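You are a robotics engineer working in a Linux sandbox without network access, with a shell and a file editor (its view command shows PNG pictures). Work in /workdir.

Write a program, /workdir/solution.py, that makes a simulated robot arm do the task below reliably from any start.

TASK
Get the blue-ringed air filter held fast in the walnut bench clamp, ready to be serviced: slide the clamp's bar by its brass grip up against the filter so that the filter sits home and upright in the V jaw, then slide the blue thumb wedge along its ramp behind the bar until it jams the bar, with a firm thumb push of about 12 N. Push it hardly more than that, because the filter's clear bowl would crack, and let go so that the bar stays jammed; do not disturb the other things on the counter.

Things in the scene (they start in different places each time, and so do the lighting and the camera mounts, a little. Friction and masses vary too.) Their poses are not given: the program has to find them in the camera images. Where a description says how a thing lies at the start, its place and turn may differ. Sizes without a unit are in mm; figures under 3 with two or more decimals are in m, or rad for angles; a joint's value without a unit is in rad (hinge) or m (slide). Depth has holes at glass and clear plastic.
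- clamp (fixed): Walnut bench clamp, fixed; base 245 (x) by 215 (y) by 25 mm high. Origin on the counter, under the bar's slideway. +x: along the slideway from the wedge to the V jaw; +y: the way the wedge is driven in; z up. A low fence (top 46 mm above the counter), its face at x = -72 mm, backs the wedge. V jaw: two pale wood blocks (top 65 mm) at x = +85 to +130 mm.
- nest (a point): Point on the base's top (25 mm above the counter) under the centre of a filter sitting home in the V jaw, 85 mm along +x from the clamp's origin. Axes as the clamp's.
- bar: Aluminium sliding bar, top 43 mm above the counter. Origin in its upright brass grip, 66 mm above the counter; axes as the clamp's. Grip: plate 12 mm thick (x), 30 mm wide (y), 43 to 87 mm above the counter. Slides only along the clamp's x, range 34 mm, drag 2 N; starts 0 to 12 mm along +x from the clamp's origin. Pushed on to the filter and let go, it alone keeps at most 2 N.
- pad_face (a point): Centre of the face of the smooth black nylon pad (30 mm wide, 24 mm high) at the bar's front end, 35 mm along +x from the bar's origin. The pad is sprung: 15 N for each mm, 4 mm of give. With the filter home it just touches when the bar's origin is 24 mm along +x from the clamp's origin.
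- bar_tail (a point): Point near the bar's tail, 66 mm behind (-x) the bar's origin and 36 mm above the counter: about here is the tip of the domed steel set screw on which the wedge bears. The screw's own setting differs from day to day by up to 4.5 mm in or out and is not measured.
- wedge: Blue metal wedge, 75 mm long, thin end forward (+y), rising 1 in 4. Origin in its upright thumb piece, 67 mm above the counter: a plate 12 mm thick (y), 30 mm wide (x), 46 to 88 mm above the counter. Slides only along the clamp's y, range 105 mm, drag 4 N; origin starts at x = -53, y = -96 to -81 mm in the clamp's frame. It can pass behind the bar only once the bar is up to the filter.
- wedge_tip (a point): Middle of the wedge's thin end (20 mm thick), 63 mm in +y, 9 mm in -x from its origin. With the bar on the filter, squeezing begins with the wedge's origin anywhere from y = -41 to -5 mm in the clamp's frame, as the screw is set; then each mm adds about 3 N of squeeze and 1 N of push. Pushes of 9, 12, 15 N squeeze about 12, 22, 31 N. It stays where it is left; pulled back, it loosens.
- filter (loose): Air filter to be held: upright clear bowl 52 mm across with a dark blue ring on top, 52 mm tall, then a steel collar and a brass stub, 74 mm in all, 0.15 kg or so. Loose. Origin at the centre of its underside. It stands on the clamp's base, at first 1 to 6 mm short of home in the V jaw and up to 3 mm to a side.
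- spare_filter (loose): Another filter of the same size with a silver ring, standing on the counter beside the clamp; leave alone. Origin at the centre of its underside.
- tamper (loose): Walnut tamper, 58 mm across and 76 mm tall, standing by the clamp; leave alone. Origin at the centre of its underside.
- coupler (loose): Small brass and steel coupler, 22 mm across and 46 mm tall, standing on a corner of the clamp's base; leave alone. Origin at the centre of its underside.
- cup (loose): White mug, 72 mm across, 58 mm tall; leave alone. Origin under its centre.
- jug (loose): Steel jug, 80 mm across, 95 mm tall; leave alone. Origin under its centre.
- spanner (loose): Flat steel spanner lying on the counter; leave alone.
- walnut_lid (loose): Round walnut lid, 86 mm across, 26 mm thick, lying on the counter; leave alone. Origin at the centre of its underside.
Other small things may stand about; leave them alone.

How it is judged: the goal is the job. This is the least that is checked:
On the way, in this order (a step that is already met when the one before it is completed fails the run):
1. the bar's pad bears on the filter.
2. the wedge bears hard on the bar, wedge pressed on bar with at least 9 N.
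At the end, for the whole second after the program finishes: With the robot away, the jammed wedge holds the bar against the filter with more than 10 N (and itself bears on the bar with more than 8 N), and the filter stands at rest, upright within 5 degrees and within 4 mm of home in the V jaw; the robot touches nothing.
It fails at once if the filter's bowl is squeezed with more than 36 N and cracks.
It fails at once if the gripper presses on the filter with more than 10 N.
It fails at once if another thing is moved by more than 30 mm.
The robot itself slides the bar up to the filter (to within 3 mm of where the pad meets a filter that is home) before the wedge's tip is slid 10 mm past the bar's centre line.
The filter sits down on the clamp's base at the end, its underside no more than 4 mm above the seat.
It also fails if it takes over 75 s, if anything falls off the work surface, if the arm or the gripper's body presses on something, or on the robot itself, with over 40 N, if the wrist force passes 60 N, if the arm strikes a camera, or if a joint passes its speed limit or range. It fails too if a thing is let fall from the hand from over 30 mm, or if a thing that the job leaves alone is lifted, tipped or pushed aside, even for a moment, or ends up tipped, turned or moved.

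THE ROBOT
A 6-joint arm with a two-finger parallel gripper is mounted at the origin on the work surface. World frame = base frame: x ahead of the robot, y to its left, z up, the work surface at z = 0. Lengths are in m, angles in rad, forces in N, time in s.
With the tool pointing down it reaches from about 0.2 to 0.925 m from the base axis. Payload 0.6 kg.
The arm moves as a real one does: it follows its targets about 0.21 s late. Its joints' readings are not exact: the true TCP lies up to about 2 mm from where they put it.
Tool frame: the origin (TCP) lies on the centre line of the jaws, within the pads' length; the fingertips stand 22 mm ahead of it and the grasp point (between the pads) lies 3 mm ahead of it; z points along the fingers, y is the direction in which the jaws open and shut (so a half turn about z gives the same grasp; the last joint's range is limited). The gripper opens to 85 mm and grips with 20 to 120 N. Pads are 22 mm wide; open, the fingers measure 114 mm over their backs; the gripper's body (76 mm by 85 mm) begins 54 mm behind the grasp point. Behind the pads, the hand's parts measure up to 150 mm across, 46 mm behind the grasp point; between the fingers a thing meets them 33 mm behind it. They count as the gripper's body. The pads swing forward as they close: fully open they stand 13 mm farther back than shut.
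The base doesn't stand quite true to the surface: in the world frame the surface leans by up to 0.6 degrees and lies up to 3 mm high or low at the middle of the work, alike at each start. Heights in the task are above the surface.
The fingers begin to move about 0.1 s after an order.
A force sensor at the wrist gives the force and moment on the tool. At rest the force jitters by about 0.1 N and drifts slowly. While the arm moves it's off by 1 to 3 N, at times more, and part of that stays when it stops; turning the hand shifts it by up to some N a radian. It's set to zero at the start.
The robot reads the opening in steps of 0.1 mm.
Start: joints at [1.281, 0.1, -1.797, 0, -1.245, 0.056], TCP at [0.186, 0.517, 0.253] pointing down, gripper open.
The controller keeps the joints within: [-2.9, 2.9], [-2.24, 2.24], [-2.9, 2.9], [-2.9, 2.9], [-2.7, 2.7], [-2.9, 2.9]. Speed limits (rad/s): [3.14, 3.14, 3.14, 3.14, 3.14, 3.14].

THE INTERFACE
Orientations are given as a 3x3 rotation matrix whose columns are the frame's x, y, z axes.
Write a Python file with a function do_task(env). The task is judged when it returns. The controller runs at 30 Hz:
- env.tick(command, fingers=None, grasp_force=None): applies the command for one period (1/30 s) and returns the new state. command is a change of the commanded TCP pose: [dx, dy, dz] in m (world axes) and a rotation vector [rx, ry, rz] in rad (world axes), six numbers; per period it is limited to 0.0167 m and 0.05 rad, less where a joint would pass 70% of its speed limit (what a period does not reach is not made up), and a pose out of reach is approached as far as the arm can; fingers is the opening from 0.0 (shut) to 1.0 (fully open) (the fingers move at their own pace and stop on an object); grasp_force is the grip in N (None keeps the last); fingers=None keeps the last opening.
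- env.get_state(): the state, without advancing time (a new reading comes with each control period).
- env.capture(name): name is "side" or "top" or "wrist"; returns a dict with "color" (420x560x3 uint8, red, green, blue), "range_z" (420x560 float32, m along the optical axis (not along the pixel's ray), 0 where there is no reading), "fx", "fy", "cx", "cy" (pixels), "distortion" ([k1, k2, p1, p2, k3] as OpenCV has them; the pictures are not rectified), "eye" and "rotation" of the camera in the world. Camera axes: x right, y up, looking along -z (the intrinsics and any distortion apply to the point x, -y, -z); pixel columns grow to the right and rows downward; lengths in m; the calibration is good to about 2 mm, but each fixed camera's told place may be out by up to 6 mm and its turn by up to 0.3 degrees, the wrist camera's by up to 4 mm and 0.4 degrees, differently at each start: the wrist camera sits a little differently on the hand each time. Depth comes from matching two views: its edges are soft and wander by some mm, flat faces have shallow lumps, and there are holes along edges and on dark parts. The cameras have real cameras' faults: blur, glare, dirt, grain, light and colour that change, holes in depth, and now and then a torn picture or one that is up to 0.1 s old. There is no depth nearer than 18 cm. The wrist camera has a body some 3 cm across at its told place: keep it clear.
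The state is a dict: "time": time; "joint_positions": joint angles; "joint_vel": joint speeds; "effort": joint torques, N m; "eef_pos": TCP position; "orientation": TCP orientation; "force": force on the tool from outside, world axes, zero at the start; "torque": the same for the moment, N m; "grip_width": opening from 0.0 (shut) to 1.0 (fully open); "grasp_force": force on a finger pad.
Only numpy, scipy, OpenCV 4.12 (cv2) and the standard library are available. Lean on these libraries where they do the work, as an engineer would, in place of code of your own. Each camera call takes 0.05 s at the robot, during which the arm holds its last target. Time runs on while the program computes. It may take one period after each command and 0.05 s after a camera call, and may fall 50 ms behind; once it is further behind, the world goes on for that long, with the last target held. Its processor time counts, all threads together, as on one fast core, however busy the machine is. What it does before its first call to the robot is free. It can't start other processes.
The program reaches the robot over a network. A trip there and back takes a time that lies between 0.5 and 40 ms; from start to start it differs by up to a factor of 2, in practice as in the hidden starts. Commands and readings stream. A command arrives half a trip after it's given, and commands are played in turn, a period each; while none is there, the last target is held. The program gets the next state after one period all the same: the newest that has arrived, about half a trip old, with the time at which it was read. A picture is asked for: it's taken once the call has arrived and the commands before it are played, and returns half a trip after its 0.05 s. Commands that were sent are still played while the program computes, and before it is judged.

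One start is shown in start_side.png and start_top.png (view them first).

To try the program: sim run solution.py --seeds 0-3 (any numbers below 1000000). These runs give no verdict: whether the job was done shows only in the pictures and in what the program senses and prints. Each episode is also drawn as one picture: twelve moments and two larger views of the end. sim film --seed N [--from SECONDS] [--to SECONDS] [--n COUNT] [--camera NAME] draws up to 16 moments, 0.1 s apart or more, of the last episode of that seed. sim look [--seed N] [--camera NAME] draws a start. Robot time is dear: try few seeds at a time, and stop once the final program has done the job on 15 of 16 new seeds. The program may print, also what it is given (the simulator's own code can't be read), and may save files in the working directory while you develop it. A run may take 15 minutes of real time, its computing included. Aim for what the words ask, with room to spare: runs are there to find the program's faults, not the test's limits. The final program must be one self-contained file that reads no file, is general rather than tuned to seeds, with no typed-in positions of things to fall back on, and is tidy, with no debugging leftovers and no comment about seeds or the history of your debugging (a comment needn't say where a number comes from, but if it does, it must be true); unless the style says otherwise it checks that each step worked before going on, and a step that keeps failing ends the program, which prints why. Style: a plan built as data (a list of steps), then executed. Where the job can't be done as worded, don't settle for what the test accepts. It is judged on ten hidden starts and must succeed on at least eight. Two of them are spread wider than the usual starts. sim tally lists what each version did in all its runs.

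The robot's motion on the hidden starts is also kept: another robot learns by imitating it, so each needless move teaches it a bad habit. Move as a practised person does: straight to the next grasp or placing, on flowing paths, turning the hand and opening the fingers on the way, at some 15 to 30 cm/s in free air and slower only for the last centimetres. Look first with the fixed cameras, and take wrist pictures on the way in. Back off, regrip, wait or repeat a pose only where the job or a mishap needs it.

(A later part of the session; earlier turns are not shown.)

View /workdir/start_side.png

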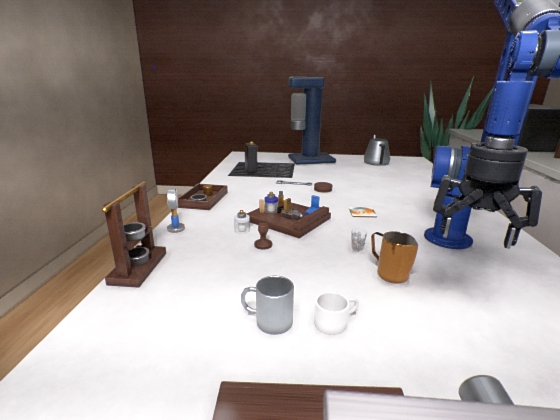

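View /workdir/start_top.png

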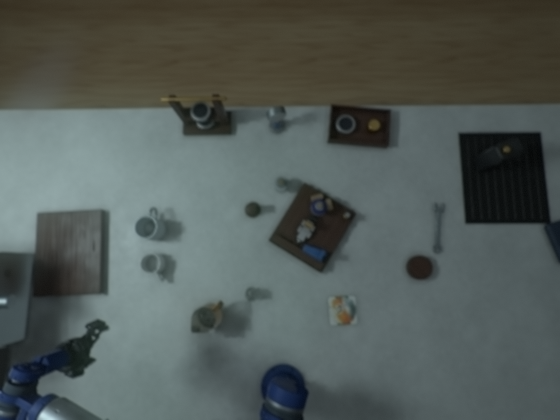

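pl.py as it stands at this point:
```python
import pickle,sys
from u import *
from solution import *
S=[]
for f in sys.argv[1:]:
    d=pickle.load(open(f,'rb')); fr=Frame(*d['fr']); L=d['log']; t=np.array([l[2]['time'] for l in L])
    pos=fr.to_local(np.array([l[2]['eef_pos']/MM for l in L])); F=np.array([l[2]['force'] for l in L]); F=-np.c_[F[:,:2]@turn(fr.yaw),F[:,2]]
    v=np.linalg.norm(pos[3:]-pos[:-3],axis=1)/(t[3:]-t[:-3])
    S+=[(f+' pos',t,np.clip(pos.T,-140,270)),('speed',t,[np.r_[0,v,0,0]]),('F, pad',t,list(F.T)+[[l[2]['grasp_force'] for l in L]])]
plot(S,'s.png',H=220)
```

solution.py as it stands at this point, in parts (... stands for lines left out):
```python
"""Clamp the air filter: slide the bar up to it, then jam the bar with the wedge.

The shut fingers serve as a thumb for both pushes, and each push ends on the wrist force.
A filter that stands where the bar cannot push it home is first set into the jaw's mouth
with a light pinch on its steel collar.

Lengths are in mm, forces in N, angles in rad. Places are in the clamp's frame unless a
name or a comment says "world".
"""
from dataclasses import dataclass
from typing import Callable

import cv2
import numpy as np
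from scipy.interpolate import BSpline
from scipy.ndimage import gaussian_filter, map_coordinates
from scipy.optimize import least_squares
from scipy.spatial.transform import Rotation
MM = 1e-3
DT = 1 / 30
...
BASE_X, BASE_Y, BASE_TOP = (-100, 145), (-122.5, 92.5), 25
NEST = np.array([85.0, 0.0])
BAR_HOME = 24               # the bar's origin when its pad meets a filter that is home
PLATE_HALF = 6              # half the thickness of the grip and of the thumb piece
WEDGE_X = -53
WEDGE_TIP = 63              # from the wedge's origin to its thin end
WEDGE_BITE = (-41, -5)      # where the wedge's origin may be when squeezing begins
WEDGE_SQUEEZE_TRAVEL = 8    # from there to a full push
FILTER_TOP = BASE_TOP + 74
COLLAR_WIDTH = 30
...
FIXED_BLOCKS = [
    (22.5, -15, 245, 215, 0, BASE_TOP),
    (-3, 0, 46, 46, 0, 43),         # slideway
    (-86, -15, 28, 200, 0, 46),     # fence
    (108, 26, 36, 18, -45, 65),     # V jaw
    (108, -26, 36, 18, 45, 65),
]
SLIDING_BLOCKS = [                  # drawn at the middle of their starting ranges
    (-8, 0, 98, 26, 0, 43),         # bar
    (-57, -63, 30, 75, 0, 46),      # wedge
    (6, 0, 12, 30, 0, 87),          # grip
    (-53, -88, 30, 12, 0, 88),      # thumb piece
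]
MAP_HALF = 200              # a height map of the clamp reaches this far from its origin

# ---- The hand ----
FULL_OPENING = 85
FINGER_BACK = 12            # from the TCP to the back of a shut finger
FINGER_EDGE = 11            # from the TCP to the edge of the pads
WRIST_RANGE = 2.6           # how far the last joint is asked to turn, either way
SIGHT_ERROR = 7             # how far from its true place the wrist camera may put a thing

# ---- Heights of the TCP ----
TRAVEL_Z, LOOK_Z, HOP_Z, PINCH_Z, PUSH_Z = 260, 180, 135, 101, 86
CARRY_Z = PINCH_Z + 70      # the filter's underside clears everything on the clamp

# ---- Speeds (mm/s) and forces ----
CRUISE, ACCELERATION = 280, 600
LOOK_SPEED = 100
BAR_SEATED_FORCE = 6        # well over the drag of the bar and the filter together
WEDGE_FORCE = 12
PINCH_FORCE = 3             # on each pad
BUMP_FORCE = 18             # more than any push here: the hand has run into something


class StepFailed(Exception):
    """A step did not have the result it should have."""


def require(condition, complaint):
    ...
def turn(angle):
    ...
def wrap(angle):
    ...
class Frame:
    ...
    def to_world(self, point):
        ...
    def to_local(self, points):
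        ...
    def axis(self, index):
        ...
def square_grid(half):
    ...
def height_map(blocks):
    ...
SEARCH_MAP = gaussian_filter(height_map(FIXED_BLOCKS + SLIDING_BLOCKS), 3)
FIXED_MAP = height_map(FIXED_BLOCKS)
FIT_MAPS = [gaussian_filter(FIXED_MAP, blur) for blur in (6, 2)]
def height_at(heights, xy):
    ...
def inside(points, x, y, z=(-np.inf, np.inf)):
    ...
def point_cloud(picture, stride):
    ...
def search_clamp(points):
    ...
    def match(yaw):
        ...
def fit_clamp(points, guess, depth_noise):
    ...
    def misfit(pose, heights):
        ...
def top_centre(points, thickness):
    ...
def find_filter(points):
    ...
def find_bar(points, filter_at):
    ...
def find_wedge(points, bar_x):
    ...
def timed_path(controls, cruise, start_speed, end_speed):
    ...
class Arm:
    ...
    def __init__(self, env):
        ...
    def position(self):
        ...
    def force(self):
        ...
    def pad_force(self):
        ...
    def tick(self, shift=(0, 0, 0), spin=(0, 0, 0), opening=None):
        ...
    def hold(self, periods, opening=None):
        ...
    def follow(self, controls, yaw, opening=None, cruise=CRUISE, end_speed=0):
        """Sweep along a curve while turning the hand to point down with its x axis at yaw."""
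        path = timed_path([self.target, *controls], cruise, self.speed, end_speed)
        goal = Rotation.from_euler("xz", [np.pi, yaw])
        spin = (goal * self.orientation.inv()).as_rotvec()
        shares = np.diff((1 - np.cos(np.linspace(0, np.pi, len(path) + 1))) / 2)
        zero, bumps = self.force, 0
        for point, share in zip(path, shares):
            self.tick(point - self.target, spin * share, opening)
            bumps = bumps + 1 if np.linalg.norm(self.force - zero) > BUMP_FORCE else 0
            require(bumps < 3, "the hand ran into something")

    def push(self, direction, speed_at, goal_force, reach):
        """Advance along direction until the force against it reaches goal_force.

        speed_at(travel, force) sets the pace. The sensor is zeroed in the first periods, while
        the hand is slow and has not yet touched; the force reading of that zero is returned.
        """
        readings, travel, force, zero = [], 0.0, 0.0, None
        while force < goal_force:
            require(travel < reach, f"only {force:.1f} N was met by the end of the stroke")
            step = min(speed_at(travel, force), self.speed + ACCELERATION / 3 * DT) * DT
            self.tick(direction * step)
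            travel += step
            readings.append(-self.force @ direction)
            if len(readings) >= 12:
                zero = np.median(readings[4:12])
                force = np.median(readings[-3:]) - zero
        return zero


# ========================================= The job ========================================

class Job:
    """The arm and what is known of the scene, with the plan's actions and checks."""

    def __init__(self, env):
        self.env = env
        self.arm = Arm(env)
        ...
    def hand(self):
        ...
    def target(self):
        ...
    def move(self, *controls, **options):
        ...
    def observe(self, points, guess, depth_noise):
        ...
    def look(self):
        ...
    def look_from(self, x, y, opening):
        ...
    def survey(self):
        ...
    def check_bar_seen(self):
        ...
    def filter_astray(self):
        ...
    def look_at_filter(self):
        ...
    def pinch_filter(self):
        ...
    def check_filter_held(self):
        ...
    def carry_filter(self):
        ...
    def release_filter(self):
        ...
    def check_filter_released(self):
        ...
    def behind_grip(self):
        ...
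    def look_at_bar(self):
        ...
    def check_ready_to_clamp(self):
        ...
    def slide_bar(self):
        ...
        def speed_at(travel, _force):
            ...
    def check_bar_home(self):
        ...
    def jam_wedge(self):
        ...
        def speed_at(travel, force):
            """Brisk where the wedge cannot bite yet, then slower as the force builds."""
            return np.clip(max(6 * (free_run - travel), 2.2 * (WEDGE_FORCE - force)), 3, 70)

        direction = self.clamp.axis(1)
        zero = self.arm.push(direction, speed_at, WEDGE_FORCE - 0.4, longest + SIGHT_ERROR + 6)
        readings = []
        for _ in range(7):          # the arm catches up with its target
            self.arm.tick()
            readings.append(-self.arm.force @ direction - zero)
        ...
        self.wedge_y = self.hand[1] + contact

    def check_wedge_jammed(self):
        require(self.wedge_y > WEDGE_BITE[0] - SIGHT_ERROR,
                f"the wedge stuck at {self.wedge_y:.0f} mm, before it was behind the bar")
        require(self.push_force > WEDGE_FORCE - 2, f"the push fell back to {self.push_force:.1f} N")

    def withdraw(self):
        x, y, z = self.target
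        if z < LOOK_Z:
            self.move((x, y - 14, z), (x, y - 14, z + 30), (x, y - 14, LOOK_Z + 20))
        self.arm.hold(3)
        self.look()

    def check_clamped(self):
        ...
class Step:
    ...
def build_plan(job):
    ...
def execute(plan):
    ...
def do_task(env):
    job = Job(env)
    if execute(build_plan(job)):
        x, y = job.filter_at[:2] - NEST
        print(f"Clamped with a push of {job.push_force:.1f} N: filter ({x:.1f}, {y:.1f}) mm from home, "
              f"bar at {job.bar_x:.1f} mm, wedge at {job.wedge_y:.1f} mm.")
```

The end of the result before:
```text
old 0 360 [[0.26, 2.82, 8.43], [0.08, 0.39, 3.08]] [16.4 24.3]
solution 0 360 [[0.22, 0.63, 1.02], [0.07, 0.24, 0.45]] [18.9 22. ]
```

```bash
cd /workdir; python3 pl.py runs/516_42.pkl runs/536_-140.pkl
```

View /workdir/s.png

View /workdir/pics/film_18_44.png

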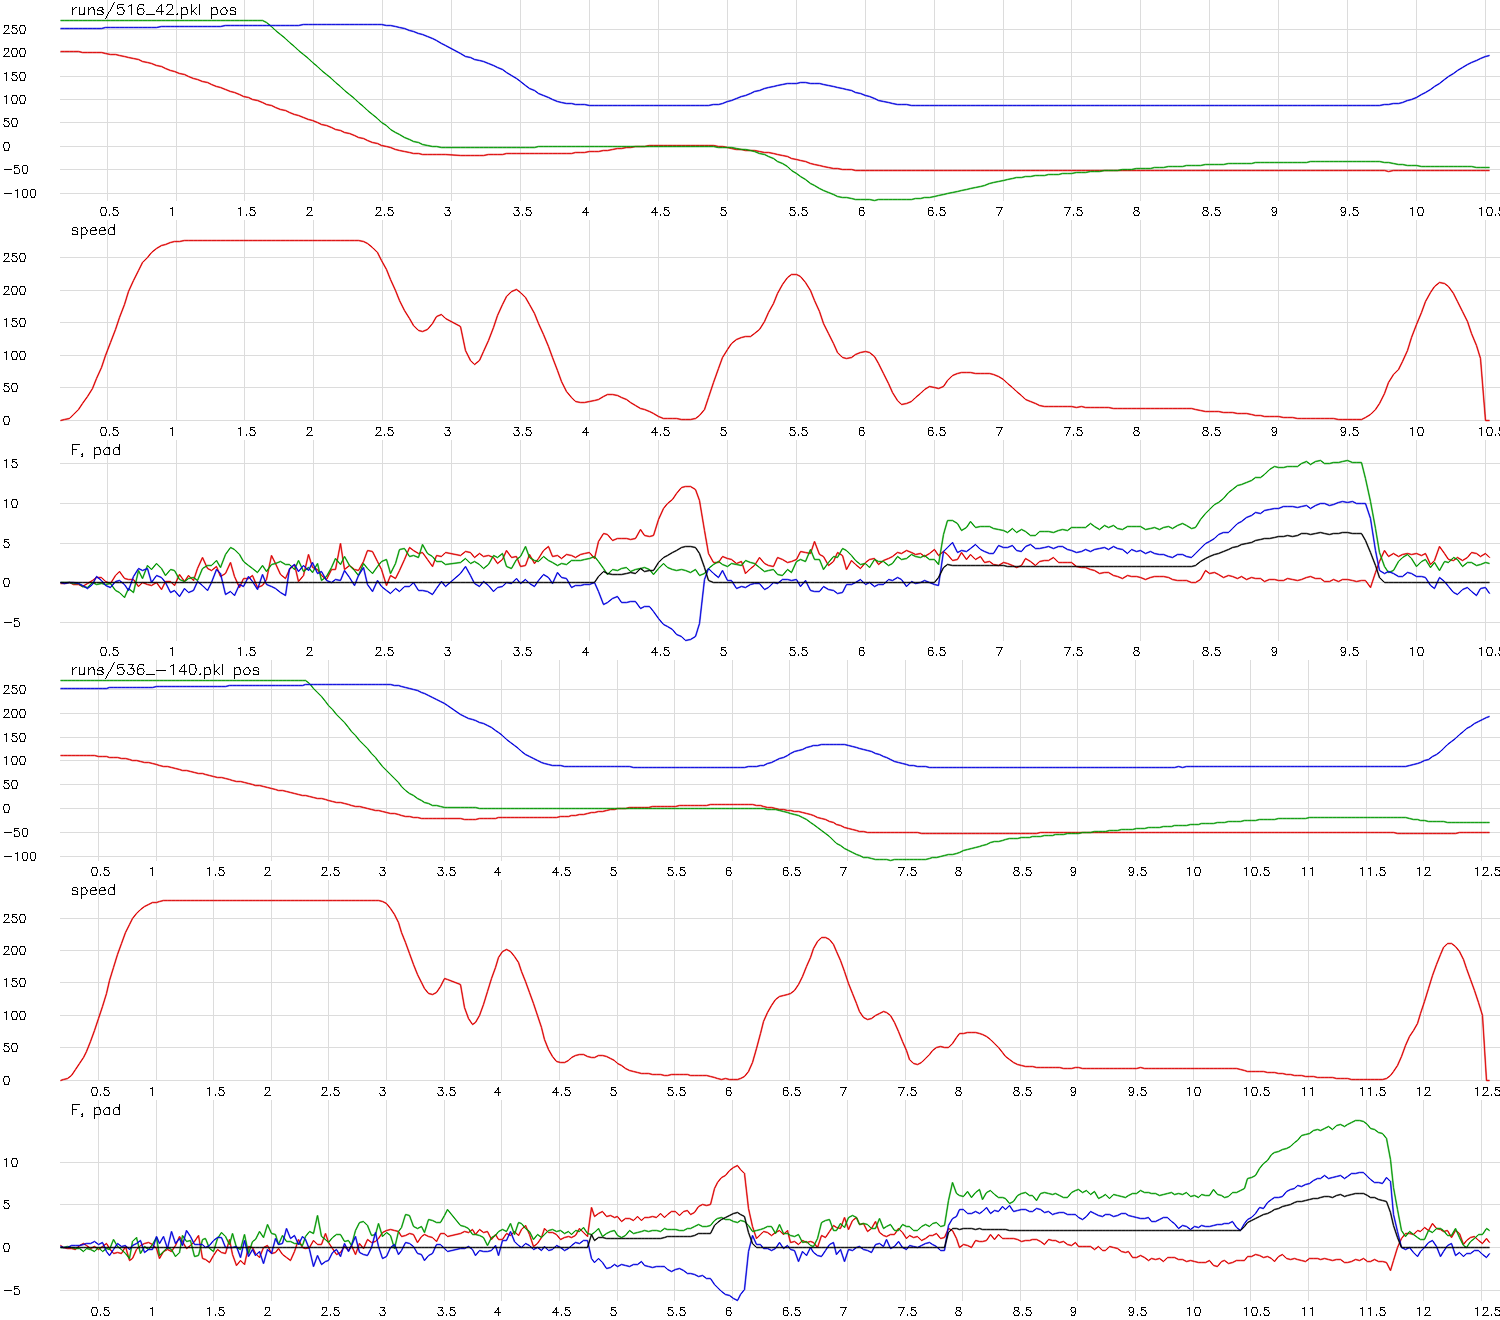

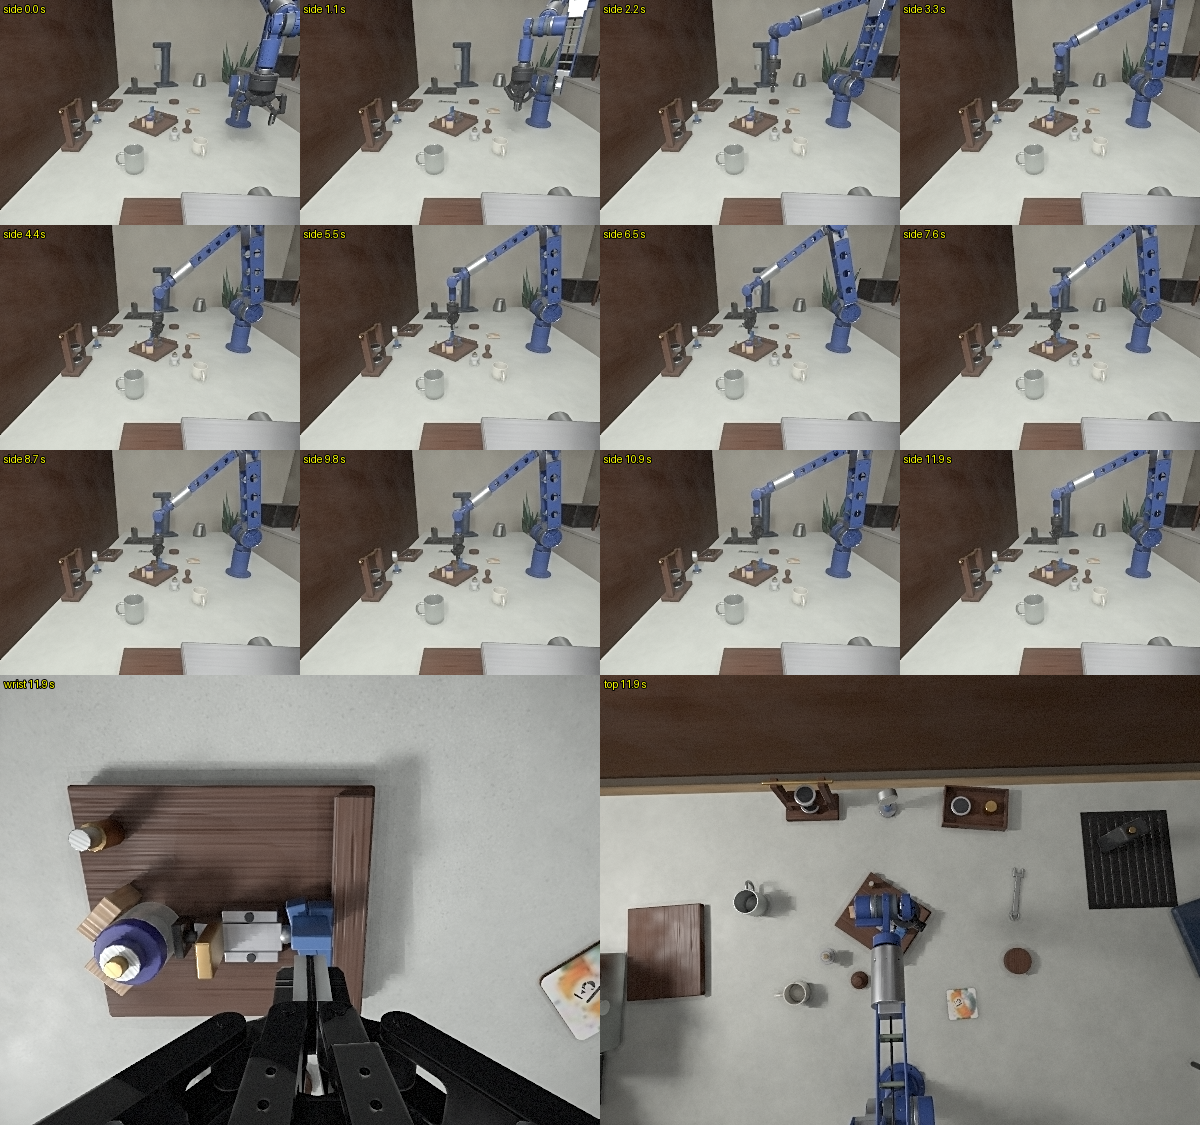

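```bash
cd /workdir; python3 - <<'E'
s=open('solution.py').read()
def rep(a,b):
    global s
    assert s.count(a)==1,a
    s=s.replace(a,b)
rep("FINGER_BACK = 12            #","FINGER_BACK = 13            #")
rep("BUMP_FORCE = 18             # more than any push here: the hand has run into something",
    "BUMP_FORCE = 25             # more than any push here: the hand has run into something\nSIDE_GIVE = 0.4             # mm/s for each N across a push")
rep("        zero, bumps = self.force, 0\n","        bumps = 0\n")
rep("np.linalg.norm(self.force - zero) > BUMP","np.linalg.norm(self.force) > BUMP")
a=s.index("    def push(");b=s.index("# ========================================= The job")
s=s[:a]+'''    def push(self, direction, speed_at, goal_force, reach):
        """Advance along direction, yielding sideways, until the force against it is goal_force.

        speed_at(travel, force) sets the pace. The sensor's zero is taken in the first periods,
        while the hand is slow and has not yet touched, and is returned.
        """
        readings, zero, load = [], None, np.zeros(3)
        travel = speed = force = 0.0
        while force < goal_force:
            require(travel < reach, f"only {force:.1f} N was met by the end of the stroke")
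            speed = min(speed_at(travel, force), speed + ACCELERATION / 3 * DT)
            self.tick((speed * direction + SIDE_GIVE * (load + force * direction)) * DT)
            travel += speed * DT
            readings.append(self.force)
            if len(readings) >= 12:
                zero = np.median(readings[4:12], axis=0)
                load = np.median(readings[-3:], axis=0) - zero
                force = -load @ direction
        return zero


'''+s[b:]
rep("readings.append(-self.arm.force @ direction - zero)","readings.append((zero - self.arm.force) @ direction)")
rep('''    def withdraw(self):
        x, y, z = self.target
''','''    # ---- Letting go ----

    def stand_clear(self):
        if self.clamp is not None and self.target[2] < LOOK_Z:
            self.move((*self.target[:2], LOOK_Z), cruise=100)

    def withdraw(self):
        x, y, z = self.target
''')
rep('''wedge at {job.wedge_y:.1f} mm.")
''','''wedge at {job.wedge_y:.1f} mm.")
    else:
        with suppress(StepFailed):
            job.stand_clear()
''')
rep("from dataclasses import","from contextlib import suppress\nfrom dataclasses import")
rep('''Lengths are in mm, forces in N, angles in rad. Places are in the clamp's frame unless a
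name or a comment says "world".''','''Lengths are in mm, forces in N, angles in rad. Arm works in the world frame; Job and the
constants below work in the clamp's frame.''')
open('solution.py','w').write(s)
from solution import *
p=np.array([1.,2,3]); print(timed_path([p,p,p],280,100,0), len(timed_path([p,p,p+[2,0,0]],280,100,0)))
E
rm runs/*; cat solution.py wrap.py > dev.py; for s in 44 193 54; do sim run dev.py --seeds $s | grep -v "^1 run"; done;  python3 pl.py runs/*
```

View /workdir/s.png

```text
[[1. 2. 3.]] 3
seed 44: ran (12.27 s, 0.07 s of it while the program computed)
  peaks (forces smoothed over 0.04 s; joint_speed as a share of its limit): {'wrist_N': 12.53, 'joint_speed': 0.2}
  printed:
    0.00 find the clamp [78.4  1.7 93.3] 10.7 -90.8 None yaw 55 [518.   37.4]
    2.96 look at the bar and the wedge [79.1  1.3 99.1] 11.2 -85.6 None yaw 56 [518.2  42.6]
    4.73 slide the bar up to the filter [79.1  1.3 99.1] 20.4 -85.6 None yaw 56 [518.2  42.6]
    9.80 jam the wedge [79.1  1.3 99.1] 20.4 -15.1 11.95 yaw 56 [518.2  42.6]
    10.90 let go and inspect [83.3 -2.4 99.3] 24.2 -16.2 11.95 yaw 55 [517.1  42.6]
    OK turn -1.5707963267948966 q6 max 0.7494660411774355 pad max 
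seed 44 drawn, picture: /workdir/pics/film_24_44.png
seed 193: ran (20.69 s, 0.07 s of it while the program computed)
  peaks (forces smoothed over 0.04 s; joint_speed as a share of its limit): {'wrist_N': 12.69, 'joint_speed': 0.21}
  printed:
    0.00 find the clamp [ 50.8 -41.4  99.4] 1.4 -96.2 None yaw -7 [597.3   0. ]
    3.47 look at the stray filter [ 49.9 -41.9  98.2] 3.2 -88.9 None yaw -6 [603.2   6.1]
    6.74 pinch the filter's collar [ 49.9 -41.9  98.2] 3.2 -88.9 None yaw -6 [603.2   6.1]
    8.97 stand the filter before the jaw [ 49.9 -41.9  98.2] 3.2 -88.9 None yaw -6 [603.2   6.1]
    9.21 let go of the filter [ 49.9 -41.9  98.2] 3.2 -88.9 None yaw -6 [603.2   6.1]
    10.64 look at the bar and the wedge [76.1  0.1 98.6] 2.3 -90.3 None yaw -6 [603.6   6.6]
    12.94 slide the bar up to the filter [76.1  0.1 98.6] 21.0 -90.3 None yaw -6 [603.6   6.6]
    18.21 jam the wedge [76.1  0.1 98.6] 21.0 -13.4 12.2 yaw -6 [603.6   6.6]
    19.31 let go and inspect [83.8 -0.4 99.2] 24.4 -13.1 12.2 yaw -6 [603.2   7.4]
    OK turn 1.5707963267948966 q6 max 1.6017498292632633 pad max 2.8042805939912796
seed 193 drawn, picture: /workdir/pics/film_25_193.png
seed 54: ran (22.32 s, 0.08 s of it while the program computed)
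  peaks (forces smoothed over 0.04 s; joint_speed as a share of its limit): {'wrist_N': 12.0, 'joint_speed': 0.27}
  printed:
    0.00 find the clamp [ 50.7 -48.7  97.5] 2.0 -88.1 None yaw 23 [598.6  20.8]
    3.42 look at the stray filter [ 52.4 -48.3  98.6] 2.2 -88.5 None yaw 23 [597.   25.5]
    6.70 pinch the filter's collar [ 52.4 -48.3  98.6] 2.2 -88.5 None yaw 23 [597.   25.5]
    8.97 stand the filter before the jaw [ 52.4 -48.3  98.6] 2.2 -88.5 None yaw 23 [597.   25.5]
    9.20 let go of the filter [ 52.4 -48.3  98.6] 2.2 -88.5 None yaw 23 [597.   25.5]
    10.63 look at the bar and the wedge [70.9 -0.  99.1] 0.6 -89.0 None yaw 23 [597.2  26. ]
    13.65 slide the bar up to the filter [70.9 -0.  99.1] 26.4 -89.0 None yaw 23 [597.2  26. ]
    19.82 jam the wedge [70.9 -0.  99.1] 26.4 1.3 11.75 yaw 23 [597.2  26. ]
    20.92 let go and inspect [83.3 -0.3 99.2] 24.2 1.3 11.75 yaw 23 [597.1  26.5]
    OK turn 1.5707963267948966 q6 max 2.0962046901804006 pad max 2.8163686394691467
seed 54 drawn, picture: /workdir/pics/film_26_54.png
```

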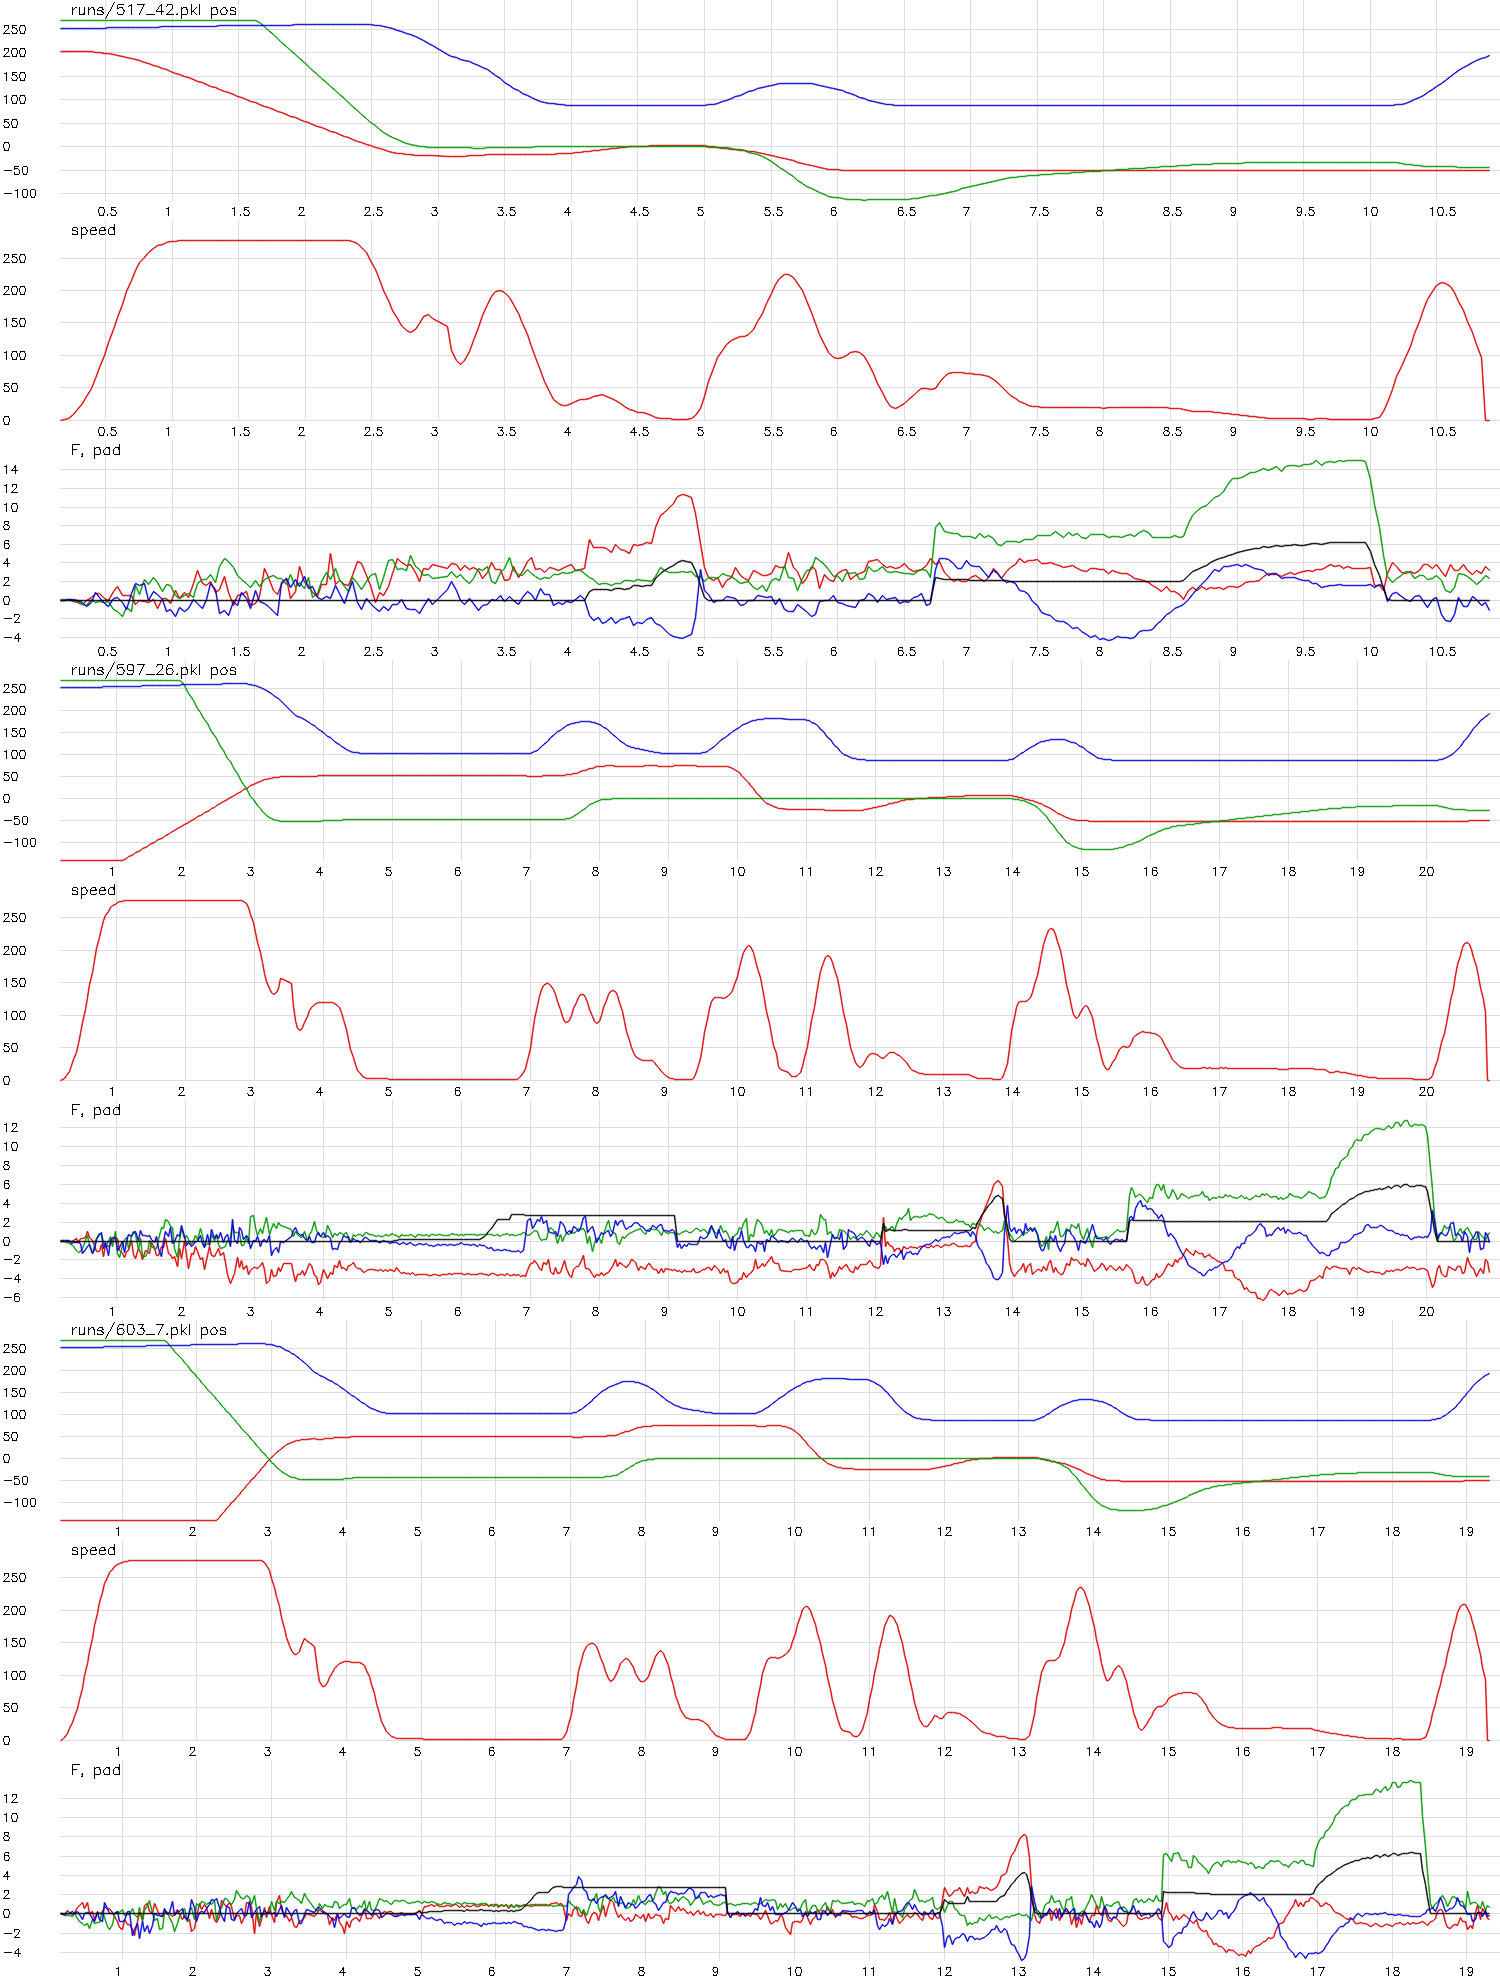

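```bash
cd /workdir; sed -i 's/SIDE_GIVE = 0.4 /SIDE_GIVE = 0.2 /' solution.py; sim run solution.py --seeds 7000-7007 | grep -v drawn; sim run solution.py --seeds 7008-7015 | grep -v drawn
python3 - <<'E'
import glob,cv2,numpy as np
ims=[]
for s in range(7000,7016):
    im=cv2.imread(glob.glob(f'pics/film_*_{s}.png')[0])[675:]; im=cv2.resize(im,None,fx=.55,fy=.55,interpolation=cv2.INTER_AREA); cv2.putText(im,str(s),(5,30),0,.6,(0,0,255),2); ims.append(im)
ims+=[ims[0]*0]*2
cv2.imwrite('t.png',np.vstack([np.hstack(ims[i:i+3]) for i in range(0,18,3)]))
E
```

View /workdir/t.png

```text
seed 7000: ran (12.31 s, 0.08 s of it while the program computed)
  peaks (forces smoothed over 0.04 s; joint_speed as a share of its limit): {'wrist_N': 12.53, 'joint_speed': 0.18}
  printed:
    Clamped with a push of 11.8 N: filter (-1.7, -0.1) mm from home, bar at 24.4 mm, wedge at -8.9 mm.
seed 7001: ran (13.01 s, 0.1 s of it while the program computed)
  peaks (forces smoothed over 0.04 s; joint_speed as a share of its limit): {'wrist_N': 12.99, 'joint_speed': 0.2}
  printed:
    Clamped with a push of 12.0 N: filter (-1.7, -0.1) mm from home, bar at 24.3 mm, wedge at -11.7 mm.
seed 7002: ran (20.64 s, 0.09 s of it while the program computed)
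  peaks (forces smoothed over 0.04 s; joint_speed as a share of its limit): {'wrist_N': 12.07, 'joint_speed': 0.21}
  printed:
    Clamped with a push of 12.0 N: filter (-1.8, 0.3) mm from home, bar at 24.3 mm, wedge at -18.2 mm.
seed 7003: ran (14.01 s, 0.08 s of it while the program computed)
  peaks (forces smoothed over 0.04 s; joint_speed as a share of its limit): {'wrist_N': 12.91, 'joint_speed': 0.2}
  printed:
    Clamped with a push of 12.0 N: filter (-1.8, 0.2) mm from home, bar at 24.2 mm, wedge at -5.8 mm.
seed 7004: ran (12.8 s, 0.07 s of it while the program computed)
  peaks (forces smoothed over 0.04 s; joint_speed as a share of its limit): {'wrist_N': 12.76, 'joint_speed': 0.24}
  printed:
    Clamped with a push of 12.2 N: filter (-1.2, -0.5) mm from home, bar at 24.5 mm, wedge at -30.1 mm.
seed 7005: ran (13.27 s, 0.09 s of it while the program computed)
  peaks (forces smoothed over 0.04 s; joint_speed as a share of its limit): {'wrist_N': 12.36, 'joint_speed': 0.27}
  printed:
    Clamped with a push of 11.7 N: filter (-1.7, 0.1) mm from home, bar at 25.1 mm, wedge at -11.6 mm.
seed 7006: ran (12.32 s, 0.06 s of it while the program computed)
  peaks (forces smoothed over 0.04 s; joint_speed as a share of its limit): {'wrist_N': 12.05, 'joint_speed': 0.27}
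  printed:
    Clamped with a push of 11.6 N: filter (-2.3, -0.1) mm from home, bar at 24.2 mm, wedge at -27.4 mm.
seed 7007: ran (12.62 s, 0.12 s of it while the program computed)
  peaks (forces smoothed over 0.04 s; joint_speed as a share of its limit): {'wrist_N': 12.62, 'joint_speed': 0.27}
  printed:
    Clamped with a push of 11.9 N: filter (-1.6, 0.2) mm from home, bar at 24.3 mm, wedge at -16.0 mm.
8 run
seed 7008: ran (13.2 s, 0.09 s of it while the program computed)
  peaks (forces smoothed over 0.04 s; joint_speed as a share of its limit): {'wrist_N': 11.96, 'joint_speed': 0.22}
  printed:
    Clamped with a push of 12.0 N: filter (-1.6, 0.3) mm from home, bar at 25.2 mm, wedge at -12.0 mm.
seed 7009: ran (13.89 s, 0.08 s of it while the program computed)
  peaks (forces smoothed over 0.04 s; joint_speed as a share of its limit): {'wrist_N': 12.42, 'joint_speed': 0.29}
  printed:
    Clamped with a push of 12.2 N: filter (-1.5, 0.2) mm from home, bar at 25.0 mm, wedge at -3.2 mm.
seed 7010: ran (13.98 s, 0.09 s of it while the program computed)
  peaks (forces smoothed over 0.04 s; joint_speed as a share of its limit): {'wrist_N': 12.87, 'joint_speed': 0.25}
  printed:
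    Clamped with a push of 12.1 N: filter (-1.9, -0.4) mm from home, bar at 25.0 mm, wedge at -5.3 mm.
seed 7011: ran (12.82 s, 0.12 s of it while the program computed)
  peaks (forces smoothed over 0.04 s; joint_speed as a share of its limit): {'wrist_N': 12.92, 'joint_speed': 0.25}
  printed:
    Clamped with a push of 12.2 N: filter (-1.6, -0.5) mm from home, bar at 24.8 mm, wedge at -22.2 mm.
seed 7012: ran (12.89 s, 0.08 s of it while the program computed)
  peaks (forces smoothed over 0.04 s; joint_speed as a share of its limit): {'wrist_N': 12.78, 'joint_speed': 0.18}
  printed:
    Clamped with a push of 11.7 N: filter (-2.0, -0.2) mm from home, bar at 24.6 mm, wedge at -5.9 mm.
seed 7013: ran (11.5 s, 0.07 s of it while the program computed)
  peaks (forces smoothed over 0.04 s; joint_speed as a share of its limit): {'wrist_N': 12.02, 'joint_speed': 0.22}
  printed:
    Clamped with a push of 11.6 N: filter (-1.2, 0.5) mm from home, bar at 24.9 mm, wedge at -30.2 mm.
seed 7014: ran (11.72 s, 0.07 s of it while the program computed)
  peaks (forces smoothed over 0.04 s; joint_speed as a share of its limit): {'wrist_N': 12.15, 'joint_speed': 0.3}
  printed:
    Clamped with a push of 11.7 N: filter (-1.8, -0.2) mm from home, bar at 24.3 mm, wedge at -26.3 mm.
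seed 7015: ran (12.6 s, 0.08 s of it while the program computed)
  peaks (forces smoothed over 0.04 s; joint_speed as a share of its limit): {'wrist_N': 12.5, 'joint_speed': 0.26}
  printed:
    Clamped with a push of 11.8 N: filter (-1.4, 0.1) mm from home, bar at 25.3 mm, wedge at -23.3 mm.
8 run
```

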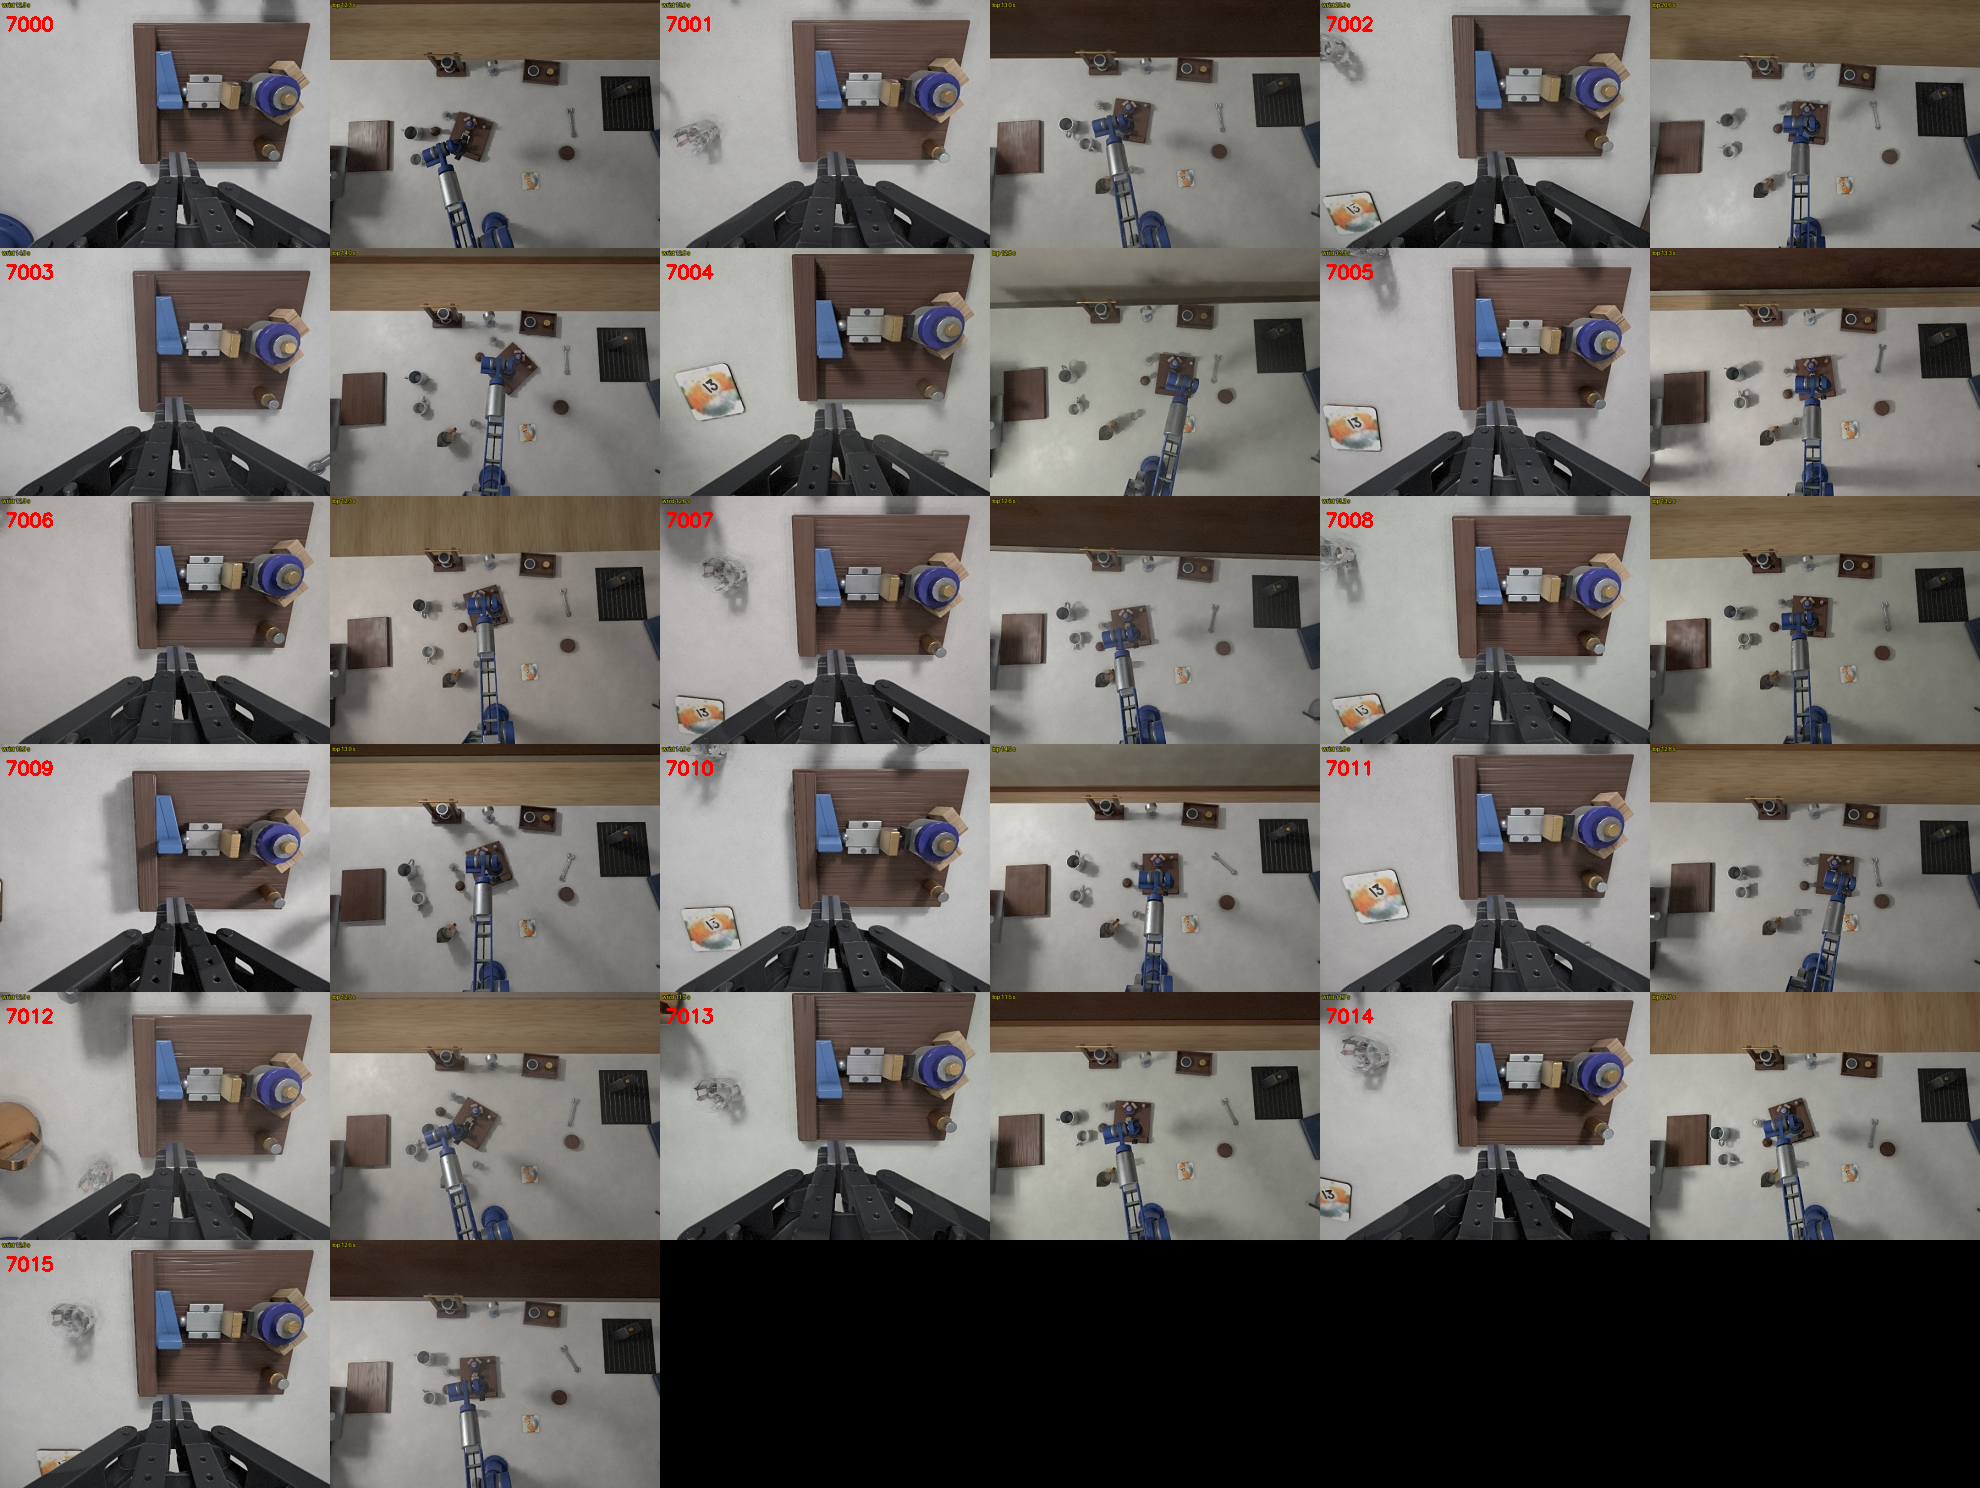

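```bash
cd /workdir; f=$(sim film --seed 7002 --from 3 --to 19 --n 12 --camera wrist | sed 's/picture: //'); cp $f t.png; sim tally | tail -30; rm -f old.py; grep -n "print\|seed\|open(" solution.py; wc -l solution.py
```

View /workdir/t.png

```text
version 1, probe.py: 8 runs, on seeds 0-7; peak wrist force 0 N, highest fall 0 mm, largest shift of a thing to be left alone 0 mm
version 2, probe2.py: 3 runs, on seeds 2-4; peak wrist force 0 N, highest fall 0 mm, largest shift of a thing to be left alone 0 mm
version 3, probe3.py: 2 runs, on seeds 1-2; peak wrist force 13 N, highest fall 0 mm, largest shift of a thing to be left alone 0 mm
version 4, probe4.py: 1 runs, on seeds 3; peak wrist force 6 N, highest fall 0 mm, largest shift of a thing to be left alone 0 mm
version 5, dev.py: 9 runs, on seeds 3-5,39,44,53,100,112,168; peak wrist force 16 N, highest fall 0 mm, largest shift of a thing to be left alone 0 mm
version 6, dev.py: 3 runs, on seeds 44,54,193; peak wrist force 13 N, highest fall 0 mm, largest shift of a thing to be left alone 0 mm
version 7, solution.py as it stands: 16 runs, on seeds 7000-7015; peak wrist force 13 N, highest fall 0 mm, largest shift of a thing to be left alone 0 mm
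563:                print(f"Stopped: could not {step.name}: {why}.")
565:            print(f"Trying again to {step.name}: {why}.")
574:        print(f"Clamped with a push of {job.push_force:.1f} N: filter ({x:.1f}, {y:.1f}) mm from home, "
578 solution.py
```

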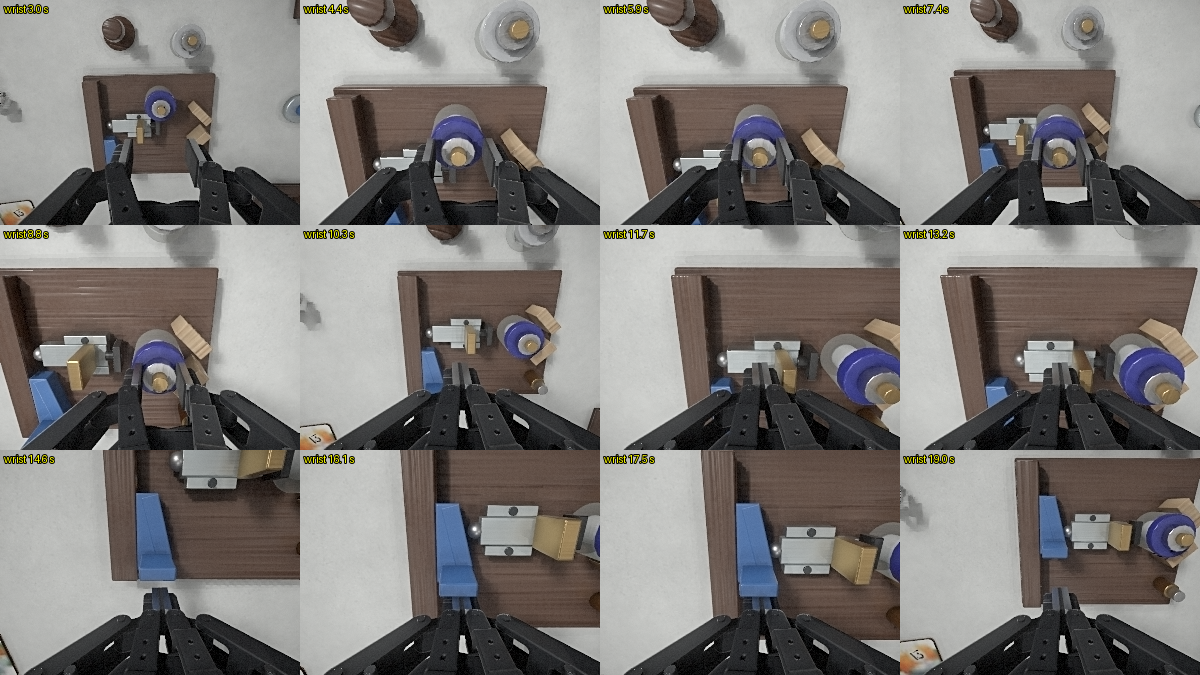

